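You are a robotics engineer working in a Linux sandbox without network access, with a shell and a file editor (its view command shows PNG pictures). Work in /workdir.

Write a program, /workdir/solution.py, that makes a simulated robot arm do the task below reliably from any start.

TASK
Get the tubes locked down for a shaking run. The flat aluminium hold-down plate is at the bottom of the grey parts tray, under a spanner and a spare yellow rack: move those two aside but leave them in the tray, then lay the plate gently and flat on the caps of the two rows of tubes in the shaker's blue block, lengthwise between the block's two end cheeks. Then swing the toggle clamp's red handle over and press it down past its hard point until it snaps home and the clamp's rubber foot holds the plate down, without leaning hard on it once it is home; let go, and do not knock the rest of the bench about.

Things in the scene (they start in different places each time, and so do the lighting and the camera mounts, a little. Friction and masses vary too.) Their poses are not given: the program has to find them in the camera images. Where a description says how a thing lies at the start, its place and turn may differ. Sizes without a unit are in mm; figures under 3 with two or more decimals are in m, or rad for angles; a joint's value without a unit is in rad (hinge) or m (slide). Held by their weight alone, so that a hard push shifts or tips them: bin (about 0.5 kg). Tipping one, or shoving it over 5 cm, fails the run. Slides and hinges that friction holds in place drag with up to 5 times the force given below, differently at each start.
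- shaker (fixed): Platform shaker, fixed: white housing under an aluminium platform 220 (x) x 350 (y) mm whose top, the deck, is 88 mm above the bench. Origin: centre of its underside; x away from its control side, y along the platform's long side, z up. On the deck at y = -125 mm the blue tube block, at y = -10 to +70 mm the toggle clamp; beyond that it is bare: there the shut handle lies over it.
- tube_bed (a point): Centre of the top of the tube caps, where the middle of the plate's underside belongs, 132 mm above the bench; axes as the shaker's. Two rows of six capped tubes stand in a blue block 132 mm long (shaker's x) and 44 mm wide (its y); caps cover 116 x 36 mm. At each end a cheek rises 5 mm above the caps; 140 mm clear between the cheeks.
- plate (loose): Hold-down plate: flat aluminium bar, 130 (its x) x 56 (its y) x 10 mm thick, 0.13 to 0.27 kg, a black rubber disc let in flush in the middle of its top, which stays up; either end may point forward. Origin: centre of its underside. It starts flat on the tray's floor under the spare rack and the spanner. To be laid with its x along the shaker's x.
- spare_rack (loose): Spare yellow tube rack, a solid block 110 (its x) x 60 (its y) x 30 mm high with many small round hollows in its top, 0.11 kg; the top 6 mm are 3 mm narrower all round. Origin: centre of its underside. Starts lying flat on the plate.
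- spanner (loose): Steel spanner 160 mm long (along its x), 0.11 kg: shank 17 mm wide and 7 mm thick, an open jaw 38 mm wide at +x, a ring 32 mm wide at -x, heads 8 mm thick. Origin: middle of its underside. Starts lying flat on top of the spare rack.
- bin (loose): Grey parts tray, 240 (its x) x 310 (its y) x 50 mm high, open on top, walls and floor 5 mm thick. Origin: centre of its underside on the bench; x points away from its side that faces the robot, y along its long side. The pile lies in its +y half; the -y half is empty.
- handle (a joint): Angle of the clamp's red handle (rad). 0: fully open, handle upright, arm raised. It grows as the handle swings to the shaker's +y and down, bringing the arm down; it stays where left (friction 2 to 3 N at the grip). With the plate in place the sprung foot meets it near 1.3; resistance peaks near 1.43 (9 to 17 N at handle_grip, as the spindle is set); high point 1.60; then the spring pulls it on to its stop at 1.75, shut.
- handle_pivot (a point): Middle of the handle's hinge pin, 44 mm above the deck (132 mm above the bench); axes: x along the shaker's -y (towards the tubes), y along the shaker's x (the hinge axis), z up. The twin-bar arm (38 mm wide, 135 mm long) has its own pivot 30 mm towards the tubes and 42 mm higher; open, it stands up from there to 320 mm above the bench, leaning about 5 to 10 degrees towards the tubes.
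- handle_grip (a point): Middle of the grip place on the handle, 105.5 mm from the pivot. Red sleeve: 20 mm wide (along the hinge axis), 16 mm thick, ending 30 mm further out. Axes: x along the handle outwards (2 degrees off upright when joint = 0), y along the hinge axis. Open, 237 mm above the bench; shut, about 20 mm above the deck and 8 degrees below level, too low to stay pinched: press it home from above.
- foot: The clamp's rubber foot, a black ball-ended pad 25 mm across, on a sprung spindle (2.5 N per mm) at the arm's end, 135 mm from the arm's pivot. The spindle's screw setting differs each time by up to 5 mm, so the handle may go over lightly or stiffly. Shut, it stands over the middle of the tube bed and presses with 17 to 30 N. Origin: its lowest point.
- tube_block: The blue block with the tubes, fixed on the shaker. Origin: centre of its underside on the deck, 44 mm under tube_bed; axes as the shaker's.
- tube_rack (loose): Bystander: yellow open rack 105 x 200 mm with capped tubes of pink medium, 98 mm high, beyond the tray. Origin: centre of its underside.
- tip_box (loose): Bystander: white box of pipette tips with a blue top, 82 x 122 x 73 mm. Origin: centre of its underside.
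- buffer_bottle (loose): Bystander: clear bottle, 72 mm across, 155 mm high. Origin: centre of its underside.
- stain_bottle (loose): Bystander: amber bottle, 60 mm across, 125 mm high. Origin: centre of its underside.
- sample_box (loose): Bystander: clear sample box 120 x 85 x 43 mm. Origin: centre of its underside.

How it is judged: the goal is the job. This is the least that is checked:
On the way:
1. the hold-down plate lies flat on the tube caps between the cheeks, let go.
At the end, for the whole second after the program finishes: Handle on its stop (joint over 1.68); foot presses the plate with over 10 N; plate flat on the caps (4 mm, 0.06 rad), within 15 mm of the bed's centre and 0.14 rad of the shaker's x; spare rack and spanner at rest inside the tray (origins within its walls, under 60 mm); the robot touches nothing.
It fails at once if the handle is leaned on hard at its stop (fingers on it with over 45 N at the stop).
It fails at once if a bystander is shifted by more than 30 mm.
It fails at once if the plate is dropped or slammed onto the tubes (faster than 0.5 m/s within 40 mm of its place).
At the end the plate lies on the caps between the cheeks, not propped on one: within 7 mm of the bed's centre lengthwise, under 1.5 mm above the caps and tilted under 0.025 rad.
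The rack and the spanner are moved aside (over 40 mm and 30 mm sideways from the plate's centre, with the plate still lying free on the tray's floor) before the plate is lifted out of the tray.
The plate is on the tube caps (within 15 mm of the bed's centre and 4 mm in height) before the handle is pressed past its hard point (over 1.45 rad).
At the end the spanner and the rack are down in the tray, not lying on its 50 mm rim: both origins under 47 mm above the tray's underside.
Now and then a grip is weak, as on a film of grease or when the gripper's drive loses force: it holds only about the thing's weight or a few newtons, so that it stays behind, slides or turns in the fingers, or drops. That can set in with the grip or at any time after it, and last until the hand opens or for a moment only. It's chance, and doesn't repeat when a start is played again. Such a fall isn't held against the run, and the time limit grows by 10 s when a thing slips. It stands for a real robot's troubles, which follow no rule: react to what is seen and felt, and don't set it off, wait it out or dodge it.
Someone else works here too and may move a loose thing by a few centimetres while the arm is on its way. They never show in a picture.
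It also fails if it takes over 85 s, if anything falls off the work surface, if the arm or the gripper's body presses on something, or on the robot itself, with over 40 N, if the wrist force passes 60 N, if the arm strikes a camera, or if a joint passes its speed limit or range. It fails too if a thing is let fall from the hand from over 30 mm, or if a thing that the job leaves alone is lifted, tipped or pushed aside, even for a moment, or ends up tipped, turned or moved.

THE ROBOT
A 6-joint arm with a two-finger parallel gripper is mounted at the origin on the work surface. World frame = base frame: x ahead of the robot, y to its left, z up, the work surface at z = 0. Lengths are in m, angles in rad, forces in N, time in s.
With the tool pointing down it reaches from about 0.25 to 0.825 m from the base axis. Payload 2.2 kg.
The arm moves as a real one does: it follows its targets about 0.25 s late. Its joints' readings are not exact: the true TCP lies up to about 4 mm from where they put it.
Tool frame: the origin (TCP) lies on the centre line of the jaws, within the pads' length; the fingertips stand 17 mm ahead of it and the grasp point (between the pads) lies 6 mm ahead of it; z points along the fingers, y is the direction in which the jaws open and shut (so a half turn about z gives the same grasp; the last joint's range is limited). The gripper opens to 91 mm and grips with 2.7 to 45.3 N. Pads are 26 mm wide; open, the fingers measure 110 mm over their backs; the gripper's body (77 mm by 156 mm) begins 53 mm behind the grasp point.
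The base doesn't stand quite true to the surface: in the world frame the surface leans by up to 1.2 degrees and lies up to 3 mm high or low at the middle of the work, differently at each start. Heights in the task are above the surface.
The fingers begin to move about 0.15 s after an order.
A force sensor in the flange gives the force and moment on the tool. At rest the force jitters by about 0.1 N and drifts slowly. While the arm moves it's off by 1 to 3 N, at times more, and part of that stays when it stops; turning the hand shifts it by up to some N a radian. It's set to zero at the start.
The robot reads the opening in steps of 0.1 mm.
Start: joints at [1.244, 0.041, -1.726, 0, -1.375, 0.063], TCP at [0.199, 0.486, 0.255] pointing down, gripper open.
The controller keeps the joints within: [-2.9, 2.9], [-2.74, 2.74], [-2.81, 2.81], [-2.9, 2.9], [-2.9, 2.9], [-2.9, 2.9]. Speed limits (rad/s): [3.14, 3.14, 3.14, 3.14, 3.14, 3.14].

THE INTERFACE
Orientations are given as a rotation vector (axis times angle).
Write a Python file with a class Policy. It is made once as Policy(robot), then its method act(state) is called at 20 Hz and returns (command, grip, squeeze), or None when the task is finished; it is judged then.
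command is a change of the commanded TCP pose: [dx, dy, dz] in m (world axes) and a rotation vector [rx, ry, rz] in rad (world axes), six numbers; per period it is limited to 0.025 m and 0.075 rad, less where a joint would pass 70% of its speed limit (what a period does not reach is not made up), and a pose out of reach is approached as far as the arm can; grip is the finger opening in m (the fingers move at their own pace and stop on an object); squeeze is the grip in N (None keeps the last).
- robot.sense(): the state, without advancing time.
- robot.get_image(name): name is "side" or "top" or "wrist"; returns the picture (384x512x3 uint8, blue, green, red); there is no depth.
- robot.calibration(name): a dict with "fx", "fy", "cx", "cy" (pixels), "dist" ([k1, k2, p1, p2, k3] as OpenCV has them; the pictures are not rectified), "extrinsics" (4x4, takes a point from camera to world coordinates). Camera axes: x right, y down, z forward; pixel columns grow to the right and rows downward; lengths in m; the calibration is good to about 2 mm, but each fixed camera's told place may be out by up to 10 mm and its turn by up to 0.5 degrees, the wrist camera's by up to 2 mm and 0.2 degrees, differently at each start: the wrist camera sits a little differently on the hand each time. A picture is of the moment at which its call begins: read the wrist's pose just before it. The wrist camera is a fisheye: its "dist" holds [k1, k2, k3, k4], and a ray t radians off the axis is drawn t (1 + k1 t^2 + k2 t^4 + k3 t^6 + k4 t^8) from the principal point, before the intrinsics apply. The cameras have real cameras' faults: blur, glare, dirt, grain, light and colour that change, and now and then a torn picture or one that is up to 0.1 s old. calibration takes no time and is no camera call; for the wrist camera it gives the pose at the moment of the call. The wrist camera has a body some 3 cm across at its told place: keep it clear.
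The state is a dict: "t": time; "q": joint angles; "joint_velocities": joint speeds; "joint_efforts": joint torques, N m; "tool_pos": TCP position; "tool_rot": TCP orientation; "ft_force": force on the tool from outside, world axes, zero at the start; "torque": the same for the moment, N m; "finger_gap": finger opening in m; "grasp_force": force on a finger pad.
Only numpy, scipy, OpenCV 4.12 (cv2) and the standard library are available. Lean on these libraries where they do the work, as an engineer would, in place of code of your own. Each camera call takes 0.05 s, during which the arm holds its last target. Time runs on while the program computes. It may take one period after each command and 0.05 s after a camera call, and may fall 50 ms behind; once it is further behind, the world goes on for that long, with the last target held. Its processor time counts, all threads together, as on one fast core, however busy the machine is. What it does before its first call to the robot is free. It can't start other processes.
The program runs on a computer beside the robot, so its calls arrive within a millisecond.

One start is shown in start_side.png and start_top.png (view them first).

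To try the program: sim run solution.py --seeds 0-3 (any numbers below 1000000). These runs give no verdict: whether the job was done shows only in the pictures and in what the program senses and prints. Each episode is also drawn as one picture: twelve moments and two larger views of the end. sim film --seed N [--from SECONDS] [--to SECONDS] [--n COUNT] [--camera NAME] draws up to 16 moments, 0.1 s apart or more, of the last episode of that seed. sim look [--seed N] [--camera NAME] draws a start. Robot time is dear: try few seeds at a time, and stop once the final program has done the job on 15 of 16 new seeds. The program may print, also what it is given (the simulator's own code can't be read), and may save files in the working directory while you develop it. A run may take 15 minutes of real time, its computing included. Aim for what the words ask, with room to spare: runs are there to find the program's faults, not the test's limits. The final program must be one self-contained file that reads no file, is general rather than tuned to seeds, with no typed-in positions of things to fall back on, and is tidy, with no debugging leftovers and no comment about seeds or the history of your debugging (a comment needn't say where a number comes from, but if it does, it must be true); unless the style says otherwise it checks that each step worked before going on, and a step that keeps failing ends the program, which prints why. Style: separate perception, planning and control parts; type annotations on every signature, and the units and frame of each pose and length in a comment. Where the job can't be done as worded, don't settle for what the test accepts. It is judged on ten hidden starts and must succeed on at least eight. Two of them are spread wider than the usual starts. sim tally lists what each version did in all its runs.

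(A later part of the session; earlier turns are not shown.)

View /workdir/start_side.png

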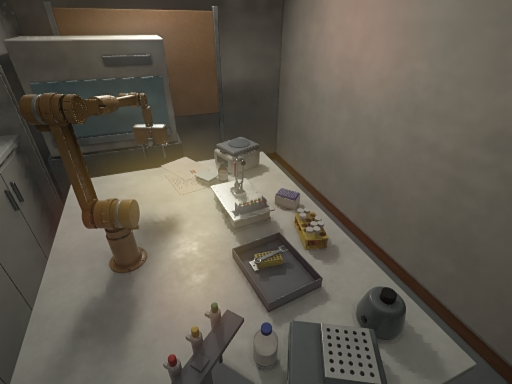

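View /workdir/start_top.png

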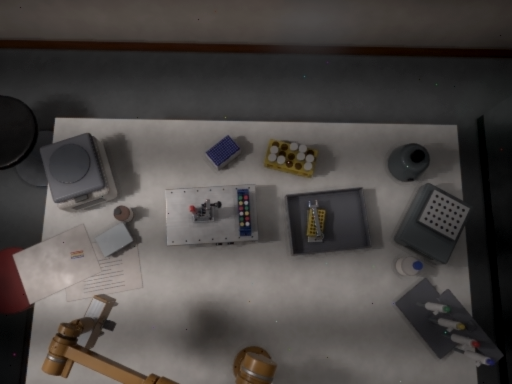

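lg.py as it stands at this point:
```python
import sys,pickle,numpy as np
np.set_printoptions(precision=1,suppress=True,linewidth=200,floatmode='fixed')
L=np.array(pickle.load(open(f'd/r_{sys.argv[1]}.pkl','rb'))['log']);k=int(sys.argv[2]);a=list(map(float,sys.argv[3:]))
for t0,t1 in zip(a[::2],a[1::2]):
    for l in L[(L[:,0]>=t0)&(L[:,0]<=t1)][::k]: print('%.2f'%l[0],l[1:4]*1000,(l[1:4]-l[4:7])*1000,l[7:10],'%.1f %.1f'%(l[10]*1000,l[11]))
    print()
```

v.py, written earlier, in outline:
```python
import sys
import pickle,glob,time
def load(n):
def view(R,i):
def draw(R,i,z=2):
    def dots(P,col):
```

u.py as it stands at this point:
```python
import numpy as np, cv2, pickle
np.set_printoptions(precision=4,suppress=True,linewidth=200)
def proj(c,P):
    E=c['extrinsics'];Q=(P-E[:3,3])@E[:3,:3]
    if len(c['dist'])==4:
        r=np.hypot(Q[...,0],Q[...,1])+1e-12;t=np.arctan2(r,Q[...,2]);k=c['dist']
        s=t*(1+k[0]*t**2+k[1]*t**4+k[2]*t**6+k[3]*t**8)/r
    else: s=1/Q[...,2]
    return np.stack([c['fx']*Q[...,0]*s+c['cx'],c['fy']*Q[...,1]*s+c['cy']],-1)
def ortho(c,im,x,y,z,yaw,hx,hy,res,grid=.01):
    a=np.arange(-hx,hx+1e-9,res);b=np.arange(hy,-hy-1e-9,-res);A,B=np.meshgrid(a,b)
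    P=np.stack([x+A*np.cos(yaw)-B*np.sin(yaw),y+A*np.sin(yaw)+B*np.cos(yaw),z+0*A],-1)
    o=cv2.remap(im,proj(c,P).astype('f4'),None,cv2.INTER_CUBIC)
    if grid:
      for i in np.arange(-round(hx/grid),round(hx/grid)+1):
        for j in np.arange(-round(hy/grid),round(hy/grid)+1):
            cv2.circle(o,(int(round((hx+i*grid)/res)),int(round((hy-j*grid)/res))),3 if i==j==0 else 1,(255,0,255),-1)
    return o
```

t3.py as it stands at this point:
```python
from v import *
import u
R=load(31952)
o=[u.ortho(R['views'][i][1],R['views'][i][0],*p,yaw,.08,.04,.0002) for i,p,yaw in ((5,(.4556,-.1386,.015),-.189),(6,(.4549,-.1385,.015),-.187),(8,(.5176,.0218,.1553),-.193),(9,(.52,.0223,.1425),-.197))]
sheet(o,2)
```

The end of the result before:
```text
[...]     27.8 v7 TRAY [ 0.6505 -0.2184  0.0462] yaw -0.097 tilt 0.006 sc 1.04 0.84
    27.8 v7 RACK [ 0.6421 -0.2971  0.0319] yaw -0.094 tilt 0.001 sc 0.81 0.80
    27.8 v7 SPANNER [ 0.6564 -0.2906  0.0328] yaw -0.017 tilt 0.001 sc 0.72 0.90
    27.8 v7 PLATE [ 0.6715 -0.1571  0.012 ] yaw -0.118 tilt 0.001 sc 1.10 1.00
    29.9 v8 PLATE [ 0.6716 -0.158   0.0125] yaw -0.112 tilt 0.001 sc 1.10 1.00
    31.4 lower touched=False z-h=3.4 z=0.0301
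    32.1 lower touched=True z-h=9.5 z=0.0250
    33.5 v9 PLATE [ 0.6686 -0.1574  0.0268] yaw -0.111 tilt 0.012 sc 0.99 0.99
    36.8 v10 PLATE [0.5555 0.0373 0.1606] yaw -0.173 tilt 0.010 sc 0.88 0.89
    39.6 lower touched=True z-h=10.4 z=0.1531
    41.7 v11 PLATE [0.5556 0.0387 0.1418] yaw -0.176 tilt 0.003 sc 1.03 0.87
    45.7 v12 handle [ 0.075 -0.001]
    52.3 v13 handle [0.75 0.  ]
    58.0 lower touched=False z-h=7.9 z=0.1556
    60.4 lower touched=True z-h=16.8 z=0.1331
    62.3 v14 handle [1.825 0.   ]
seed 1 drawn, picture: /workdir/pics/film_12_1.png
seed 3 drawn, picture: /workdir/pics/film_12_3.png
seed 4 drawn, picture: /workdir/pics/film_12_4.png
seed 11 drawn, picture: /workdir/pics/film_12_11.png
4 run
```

```bash
cd /workdir; python3 lg.py 33363 1 11 12.6; python3 lg.py 33363 3 48 51.2 54 60.6; cat > t3.py <<'E'
from v import *
import u
o=[]
for n,i in ((57910,3),(4067,3),(47666,4),(33363,3),(57910,2),(33363,2)):
    R=load(n);fs={f[1]:f for f in R['fits'] if f[0]==i};s=fs['SPANNER'];z=fs['RACK'][2][2]+.0075
    v=view(R,i);c=v.camera.p;p=c+(s[2]-c)*(z-c[2])/(s[2][2]-c[2]);P=Pose(p,Rotation.from_rotvec(s[3]))
    im=u.ortho(R['views'][i][1],R['views'][i][0],*p,P.yaw,.09,.035,.0002,grid=0)
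    for e in SPANNER.edges: cv2.circle(im,(round((.09+e[0])/.0002),round((.035-e[1])/.0002)),2,(255,0,255),-1)
    o.append(im)
sheet(o,2)
E
python3 t3.py; python3 -c "
from v import *
sheet([draw(load(n),i,3) for n,i in ((57910,10),(57910,11),(57910,12),(4067,12))],2,'m2.png')"
```

View /workdir/m.png

View /workdir/m2.png

```text
11.03 [ 671.1 -153.2   40.9] [0.2 0.5 1.2] [0.9 5.0 0.5] 73.2 0.0
11.08 [ 671.1 -153.2   40.8] [0.2 0.5 1.1] [0.9 5.2 0.6] 67.9 0.0
11.13 [ 671.1 -153.2   40.7] [0.2 0.4 1.0] [0.3 3.4 0.9] 62.6 0.2
11.18 [ 671.2 -153.2   40.7] [0.2 0.5 1.0] [1.1 5.0 0.6] 59.9 40.0
11.23 [ 671.2 -153.2   40.7] [0.2 0.5 1.0] [1.1 5.2 0.9] 59.9 40.0
11.28 [ 671.2 -153.2   40.7] [0.2 0.5 0.7] [0.9 5.2 0.9] 59.9 40.0
11.33 [ 671.2 -153.2   40.7] [ 0.2  0.5 -0.0] [1.1 5.3 0.9] 59.9 40.0
11.38 [ 671.2 -153.2   40.7] [ 0.2  0.5 -1.3] [0.9 5.4 1.0] 59.9 40.0
11.43 [ 671.2 -153.2   40.7] [ 0.2  0.5 -3.2] [0.9 5.3 0.9] 59.9 40.0
11.48 [ 671.2 -153.2   40.7] [ 0.2  0.5 -5.5] [1.1 5.5 0.8] 59.9 40.0
11.53 [ 671.2 -153.2   40.7] [ 0.2  0.5 -8.4] [0.8 5.5 0.8] 59.9 40.0
11.58 [ 671.2 -153.2   40.7] [  0.2   0.5 -10.8] [0.8 5.3 1.0] 59.9 40.0
11.63 [ 671.2 -153.2   40.7] [  0.2   0.5 -12.6] [0.8 5.4 0.9] 59.9 40.0
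11.68 [ 671.0 -153.2   40.7] [  0.1   0.5 -13.9] [ 1.8  4.8 -0.7] 59.9 16.9
11.73 [ 670.1 -153.0   41.6] [ -0.9   0.7 -13.9] [ 1.7  5.1 -0.5] 60.0 4.4
11.78 [ 669.4 -152.9   43.3] [ -1.5   0.8 -12.4] [ 1.5  4.8 -0.5] 60.0 3.6
11.83 [ 669.0 -152.8   45.5] [ -1.9   0.9 -10.2] [ 0.8  4.6 -0.5] 60.0 3.5
11.88 [ 668.8 -152.7   47.6] [-2.2  0.9 -8.1] [0.1 4.6 0.3] 60.0 3.5
11.93 [ 668.6 -152.7   49.4] [-2.4  0.9 -6.3] [1.1 4.7 0.4] 60.0 3.5
11.98 [ 668.4 -152.7   50.7] [-2.5  1.0 -5.0] [ 1.4  5.1 -0.2] 60.0 3.5
12.03 [ 668.3 -152.7   51.6] [-2.6  1.0 -4.1] [ 1.5  4.6 -0.5] 60.0 3.5
12.08 [ 668.3 -152.7   52.4] [-2.6  1.0 -3.3] [ 1.6  4.8 -0.9] 60.0 3.5
12.13 [ 668.9 -152.8   53.3] [-2.1  0.9 -2.4] [ 1.1  5.2 -0.5] 59.9 3.5
12.18 [ 669.5 -152.9   54.2] [-1.5  0.8 -1.5] [ 1.3  5.6 -0.4] 59.7 3.5
12.23 [ 669.9 -153.0   54.9] [-1.0  0.6 -0.8] [ 0.7  4.3 -0.5] 59.0 1.7
12.28 [ 670.5 -153.2   55.7] [-0.5  0.5  0.0] [0.9 3.7 3.8] 57.0 4.2
12.33 [ 671.1 -153.1   56.5] [0.0 0.0 0.0] [1.6 6.3 0.9] 55.2 0.5
12.38 [ 671.1 -153.2   56.5] [ 0.0 -0.1  0.0] [1.2 4.9 1.5] 54.4 0.7
12.43 [ 671.1 -153.2   56.5] [ 0.0 -0.1  0.1] [1.0 5.2 1.5] 54.0 0.9
12.48 [ 671.2 -153.2   56.6] [ 0.0 -0.1  0.1] [1.1 5.5 1.3] 53.9 3.9
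12.53 [ 671.2 -153.2   56.7] [ 0.1 -0.1  0.2] [1.1 4.7 0.2] 53.9 3.3
12.58 [ 671.2 -153.2   56.9] [ 0.1 -0.1  0.4] [ 1.1  4.9 -0.1] 56.4 0.0

48.03 [586.5 218.0 242.1] [1.6 0.3 0.6] [9.5 7.9 0.0] 20.0 40.0
48.18 [586.5 218.0 242.1] [ 1.4 -0.9  0.8] [ 9.5  7.5 -1.5] 20.0 40.0
48.33 [586.5 218.0 242.1] [ 0.3 -7.4  1.9] [ 9.3  7.7 -1.5] 20.0 40.0
48.48 [586.4 218.0 242.1] [ -1.6 -17.8   4.8] [14.1  7.2 -0.8] 20.0 40.0
48.63 [586.7 219.0 241.9] [ -3.1 -27.2   8.7] [ 8.5 -5.6  2.0] 20.0 40.0
48.78 [587.9 224.9 240.7] [ -3.7 -31.3  12.7] [ 4.1 -9.5  5.8] 20.0 40.0
48.93 [589.6 235.0 237.7] [ -3.6 -30.5  15.9] [ 1.7 -5.3  8.3] 20.0 39.8
49.08 [591.4 245.9 233.2] [ -3.2 -28.2  18.7] [ 2.1 -2.4  9.9] 20.0 39.8
49.23 [593.2 256.3 227.6] [ -2.9 -25.6  21.2] [ 1.1 -0.7 12.1] 20.0 39.9
49.38 [594.7 265.9 221.1] [ -2.3 -21.3  21.3] [ 2.4  1.9 14.2] 19.9 39.9
49.53 [595.9 273.6 214.6] [ -1.3 -15.2  17.1] [ 6.3  2.6 13.5] 19.9 39.9
49.68 [596.6 278.3 210.0] [ -0.6 -10.5  12.5] [ 7.5  4.8 13.5] 19.9 39.9
49.83 [597.0 280.6 207.6] [-0.2 -8.2 10.1] [ 6.2  5.4 14.1] 19.9 39.9
49.98 [597.1 281.2 206.9] [-0.1 -7.7  9.5] [ 6.3  5.0 14.4] 19.9 39.9
50.13 [597.4 282.6 204.4] [ 0.1 -6.3  7.0] [ 5.0  3.9 -4.2] 22.4 0.0
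50.28 [596.9 284.4 200.0] [-0.3 -4.5  2.5] [ 4.9  5.7 -1.7] 36.8 0.0
50.43 [596.3 286.4 197.7] [-0.9 -2.5 -8.6] [ 5.8  5.1 -3.4] 39.9 0.0
50.58 [597.5 288.5 199.6] [  0.3  -0.3 -33.0] [ 5.5  5.5 -2.0] 40.0 0.0
50.73 [597.3 289.4 209.1] [  0.1   0.6 -44.0] [ 5.0  5.0 -3.4] 40.0 0.0
50.88 [597.2 290.3 232.3] [  0.5   1.2 -25.1] [ 6.6  5.8 -2.9] 40.0 0.0
51.03 [597.7 290.1 249.7] [  8.3  -4.3 -11.5] [ 6.5  5.0 -1.2] 40.0 0.0
51.18 [596.0 291.2 259.9] [ 22.4 -14.3  -9.5] [ 6.9  5.6 -1.8] 52.0 0.0

54.03 [591.3 246.4 295.8] [ 1.6  1.4 36.8] [5.7 4.3 1.3] 0.5 0.0
54.18 [591.1 246.2 279.2] [ 1.5  1.2 30.4] [ 5.8  4.5 -1.6] 0.5 0.0
54.33 [589.9 245.6 261.2] [ 0.2 -0.2 13.4] [ 6.4  5.0 -0.4] 0.5 0.0
54.48 [589.8 245.5 252.6] [-0.6 -3.8  7.1] [5.9 4.6 0.1] 0.5 0.0
54.63 [590.7 245.9 249.4] [-0.6 -9.0  7.9] [5.0 4.4 0.6] 0.5 0.0
54.78 [591.3 248.3 245.2] [ -1.1 -12.2   8.1] [5.0 4.5 0.5] 0.5 0.0
54.93 [590.5 253.8 239.2] [ -2.7 -12.0   7.0] [5.3 4.6 1.1] 0.5 0.0
55.08 [590.4 259.7 233.7] [ -3.7 -11.1   6.7] [ 6.2  4.7 -0.0] 0.5 0.0
55.23 [591.8 264.5 231.0] [ -3.1 -10.9   9.4] [ 3.0 -1.6  2.0] 0.5 2.9
55.38 [592.6 269.2 226.2] [ -3.0 -10.6  10.3] [ 1.3 -0.5  3.0] 0.5 2.9
55.53 [593.4 273.9 220.7] [-3.0 -9.8 10.8] [ 1.4 -0.8  1.6] 0.5 2.7
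55.68 [594.0 278.2 214.9] [-2.9 -9.1 11.3] [ 1.4 -0.7  2.5] 0.5 2.6
55.83 [594.7 282.2 208.9] [-2.9 -8.3 11.7] [ 1.4 -1.0  3.6] 0.5 2.6
55.98 [595.4 285.7 202.9] [-2.6 -7.5 12.4] [ 1.1 -0.7  3.2] 0.5 2.6
56.13 [596.5 289.2 197.2] [-1.9 -6.4 13.5] [ 1.9 -0.6  3.4] 0.5 2.7
56.28 [597.8 292.3 191.8] [-1.0 -5.2 15.0] [ 0.9 -0.5  3.8] 0.5 2.8
56.43 [599.3 295.3 186.5] [ 0.2 -3.7 16.6] [ 1.6 -0.9  3.0] 0.5 2.9
56.58 [600.9 298.0 181.5] [ 1.8 -1.6 15.8] [ 0.7 -1.0  4.8] 0.5 3.0
56.73 [601.4 299.4 176.8] [ 2.2 -0.4 13.1] [ 0.0 -2.0  8.2] 0.5 5.1
56.88 [601.5 300.0 173.7] [ 2.3  0.3 13.7] [-2.2 -2.7 10.5] 0.5 5.9
57.03 [601.5 300.5 170.8] [ 2.4  0.8 14.6] [-2.2 -1.8 12.2] 0.5 6.4
57.18 [601.6 301.1 167.6] [ 2.4  1.3 15.2] [-3.5 -1.3 13.0] 0.5 6.7
57.33 [601.6 301.5 164.1] [ 2.5  1.8 15.4] [-3.1 -0.3 13.1] 0.5 6.7
57.48 [601.6 301.9 160.4] [ 2.5  2.2 12.7] [-3.1  1.2 12.8] 0.5 6.4
57.63 [601.6 302.2 157.3] [2.5 2.4 9.6] [-2.9  1.2 11.5] 0.5 6.0
57.78 [601.6 302.3 156.0] [2.5 2.5 8.3] [-2.0  1.5 12.0] 0.5 5.8
57.93 [601.6 302.3 155.7] [2.5 2.6 7.9] [-2.1  1.6 12.0] 0.5 5.7
58.08 [601.6 302.3 155.6] [2.5 2.6 8.8] [-2.2  1.6 12.0] 0.5 5.7
58.23 [601.6 302.3 155.3] [ 2.4  2.6 10.0] [-2.8  1.6 11.8] 0.5 5.7
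58.38 [601.6 302.4 154.2] [ 2.4  2.6 10.4] [-2.3  1.3 11.1] 0.5 5.5
58.53 [601.6 302.4 152.7] [ 2.4  2.7 10.4] [-2.1  1.9 11.3] 0.5 5.3
58.68 [601.5 302.5 151.0] [ 2.4  2.7 10.3] [-2.0  2.8 10.4] 0.5 4.9
58.83 [601.5 302.5 149.3] [ 2.3  2.7 10.1] [-2.0  3.2 10.4] 0.5 4.6
58.98 [601.4 302.5 147.7] [2.3 2.7 9.9] [-2.4  3.0  9.7] 0.5 4.4
59.13 [601.4 302.5 146.2] [ 2.3  2.7 10.0] [-2.0  2.8 10.2] 0.5 4.6
59.28 [601.4 302.5 144.6] [2.3 2.7 9.9] [-1.8  2.9  9.4] 0.5 4.2
59.43 [601.4 302.4 142.8] [2.2 2.7 9.5] [-1.1  2.5  8.3] 0.5 3.7
59.58 [601.4 302.4 141.0] [2.3 2.6 9.2] [0.4 1.1 7.1] 0.5 3.2
59.73 [601.7 302.5 139.3] [2.6 2.7 9.1] [2.0 1.8 6.1] 0.5 2.8
59.88 [601.9 302.6 137.8] [2.8 2.8 9.0] [2.2 1.1 5.5] 0.5 2.4
60.03 [602.0 302.6 135.7] [2.9 2.8 8.5] [4.1 1.7 4.8] 0.5 2.0
60.18 [601.8 302.4 133.1] [2.6 2.6 7.4] [ 6.1  2.0 11.9] 0.5 5.7
60.33 [601.8 302.4 133.1] [ 2.7  2.6 -0.4] [ 4.4  0.9 12.6] 0.5 5.7
60.48 [601.8 302.4 133.1] [  2.7   2.6 -10.7] [ 4.4  0.8 12.6] 0.5 5.7
```

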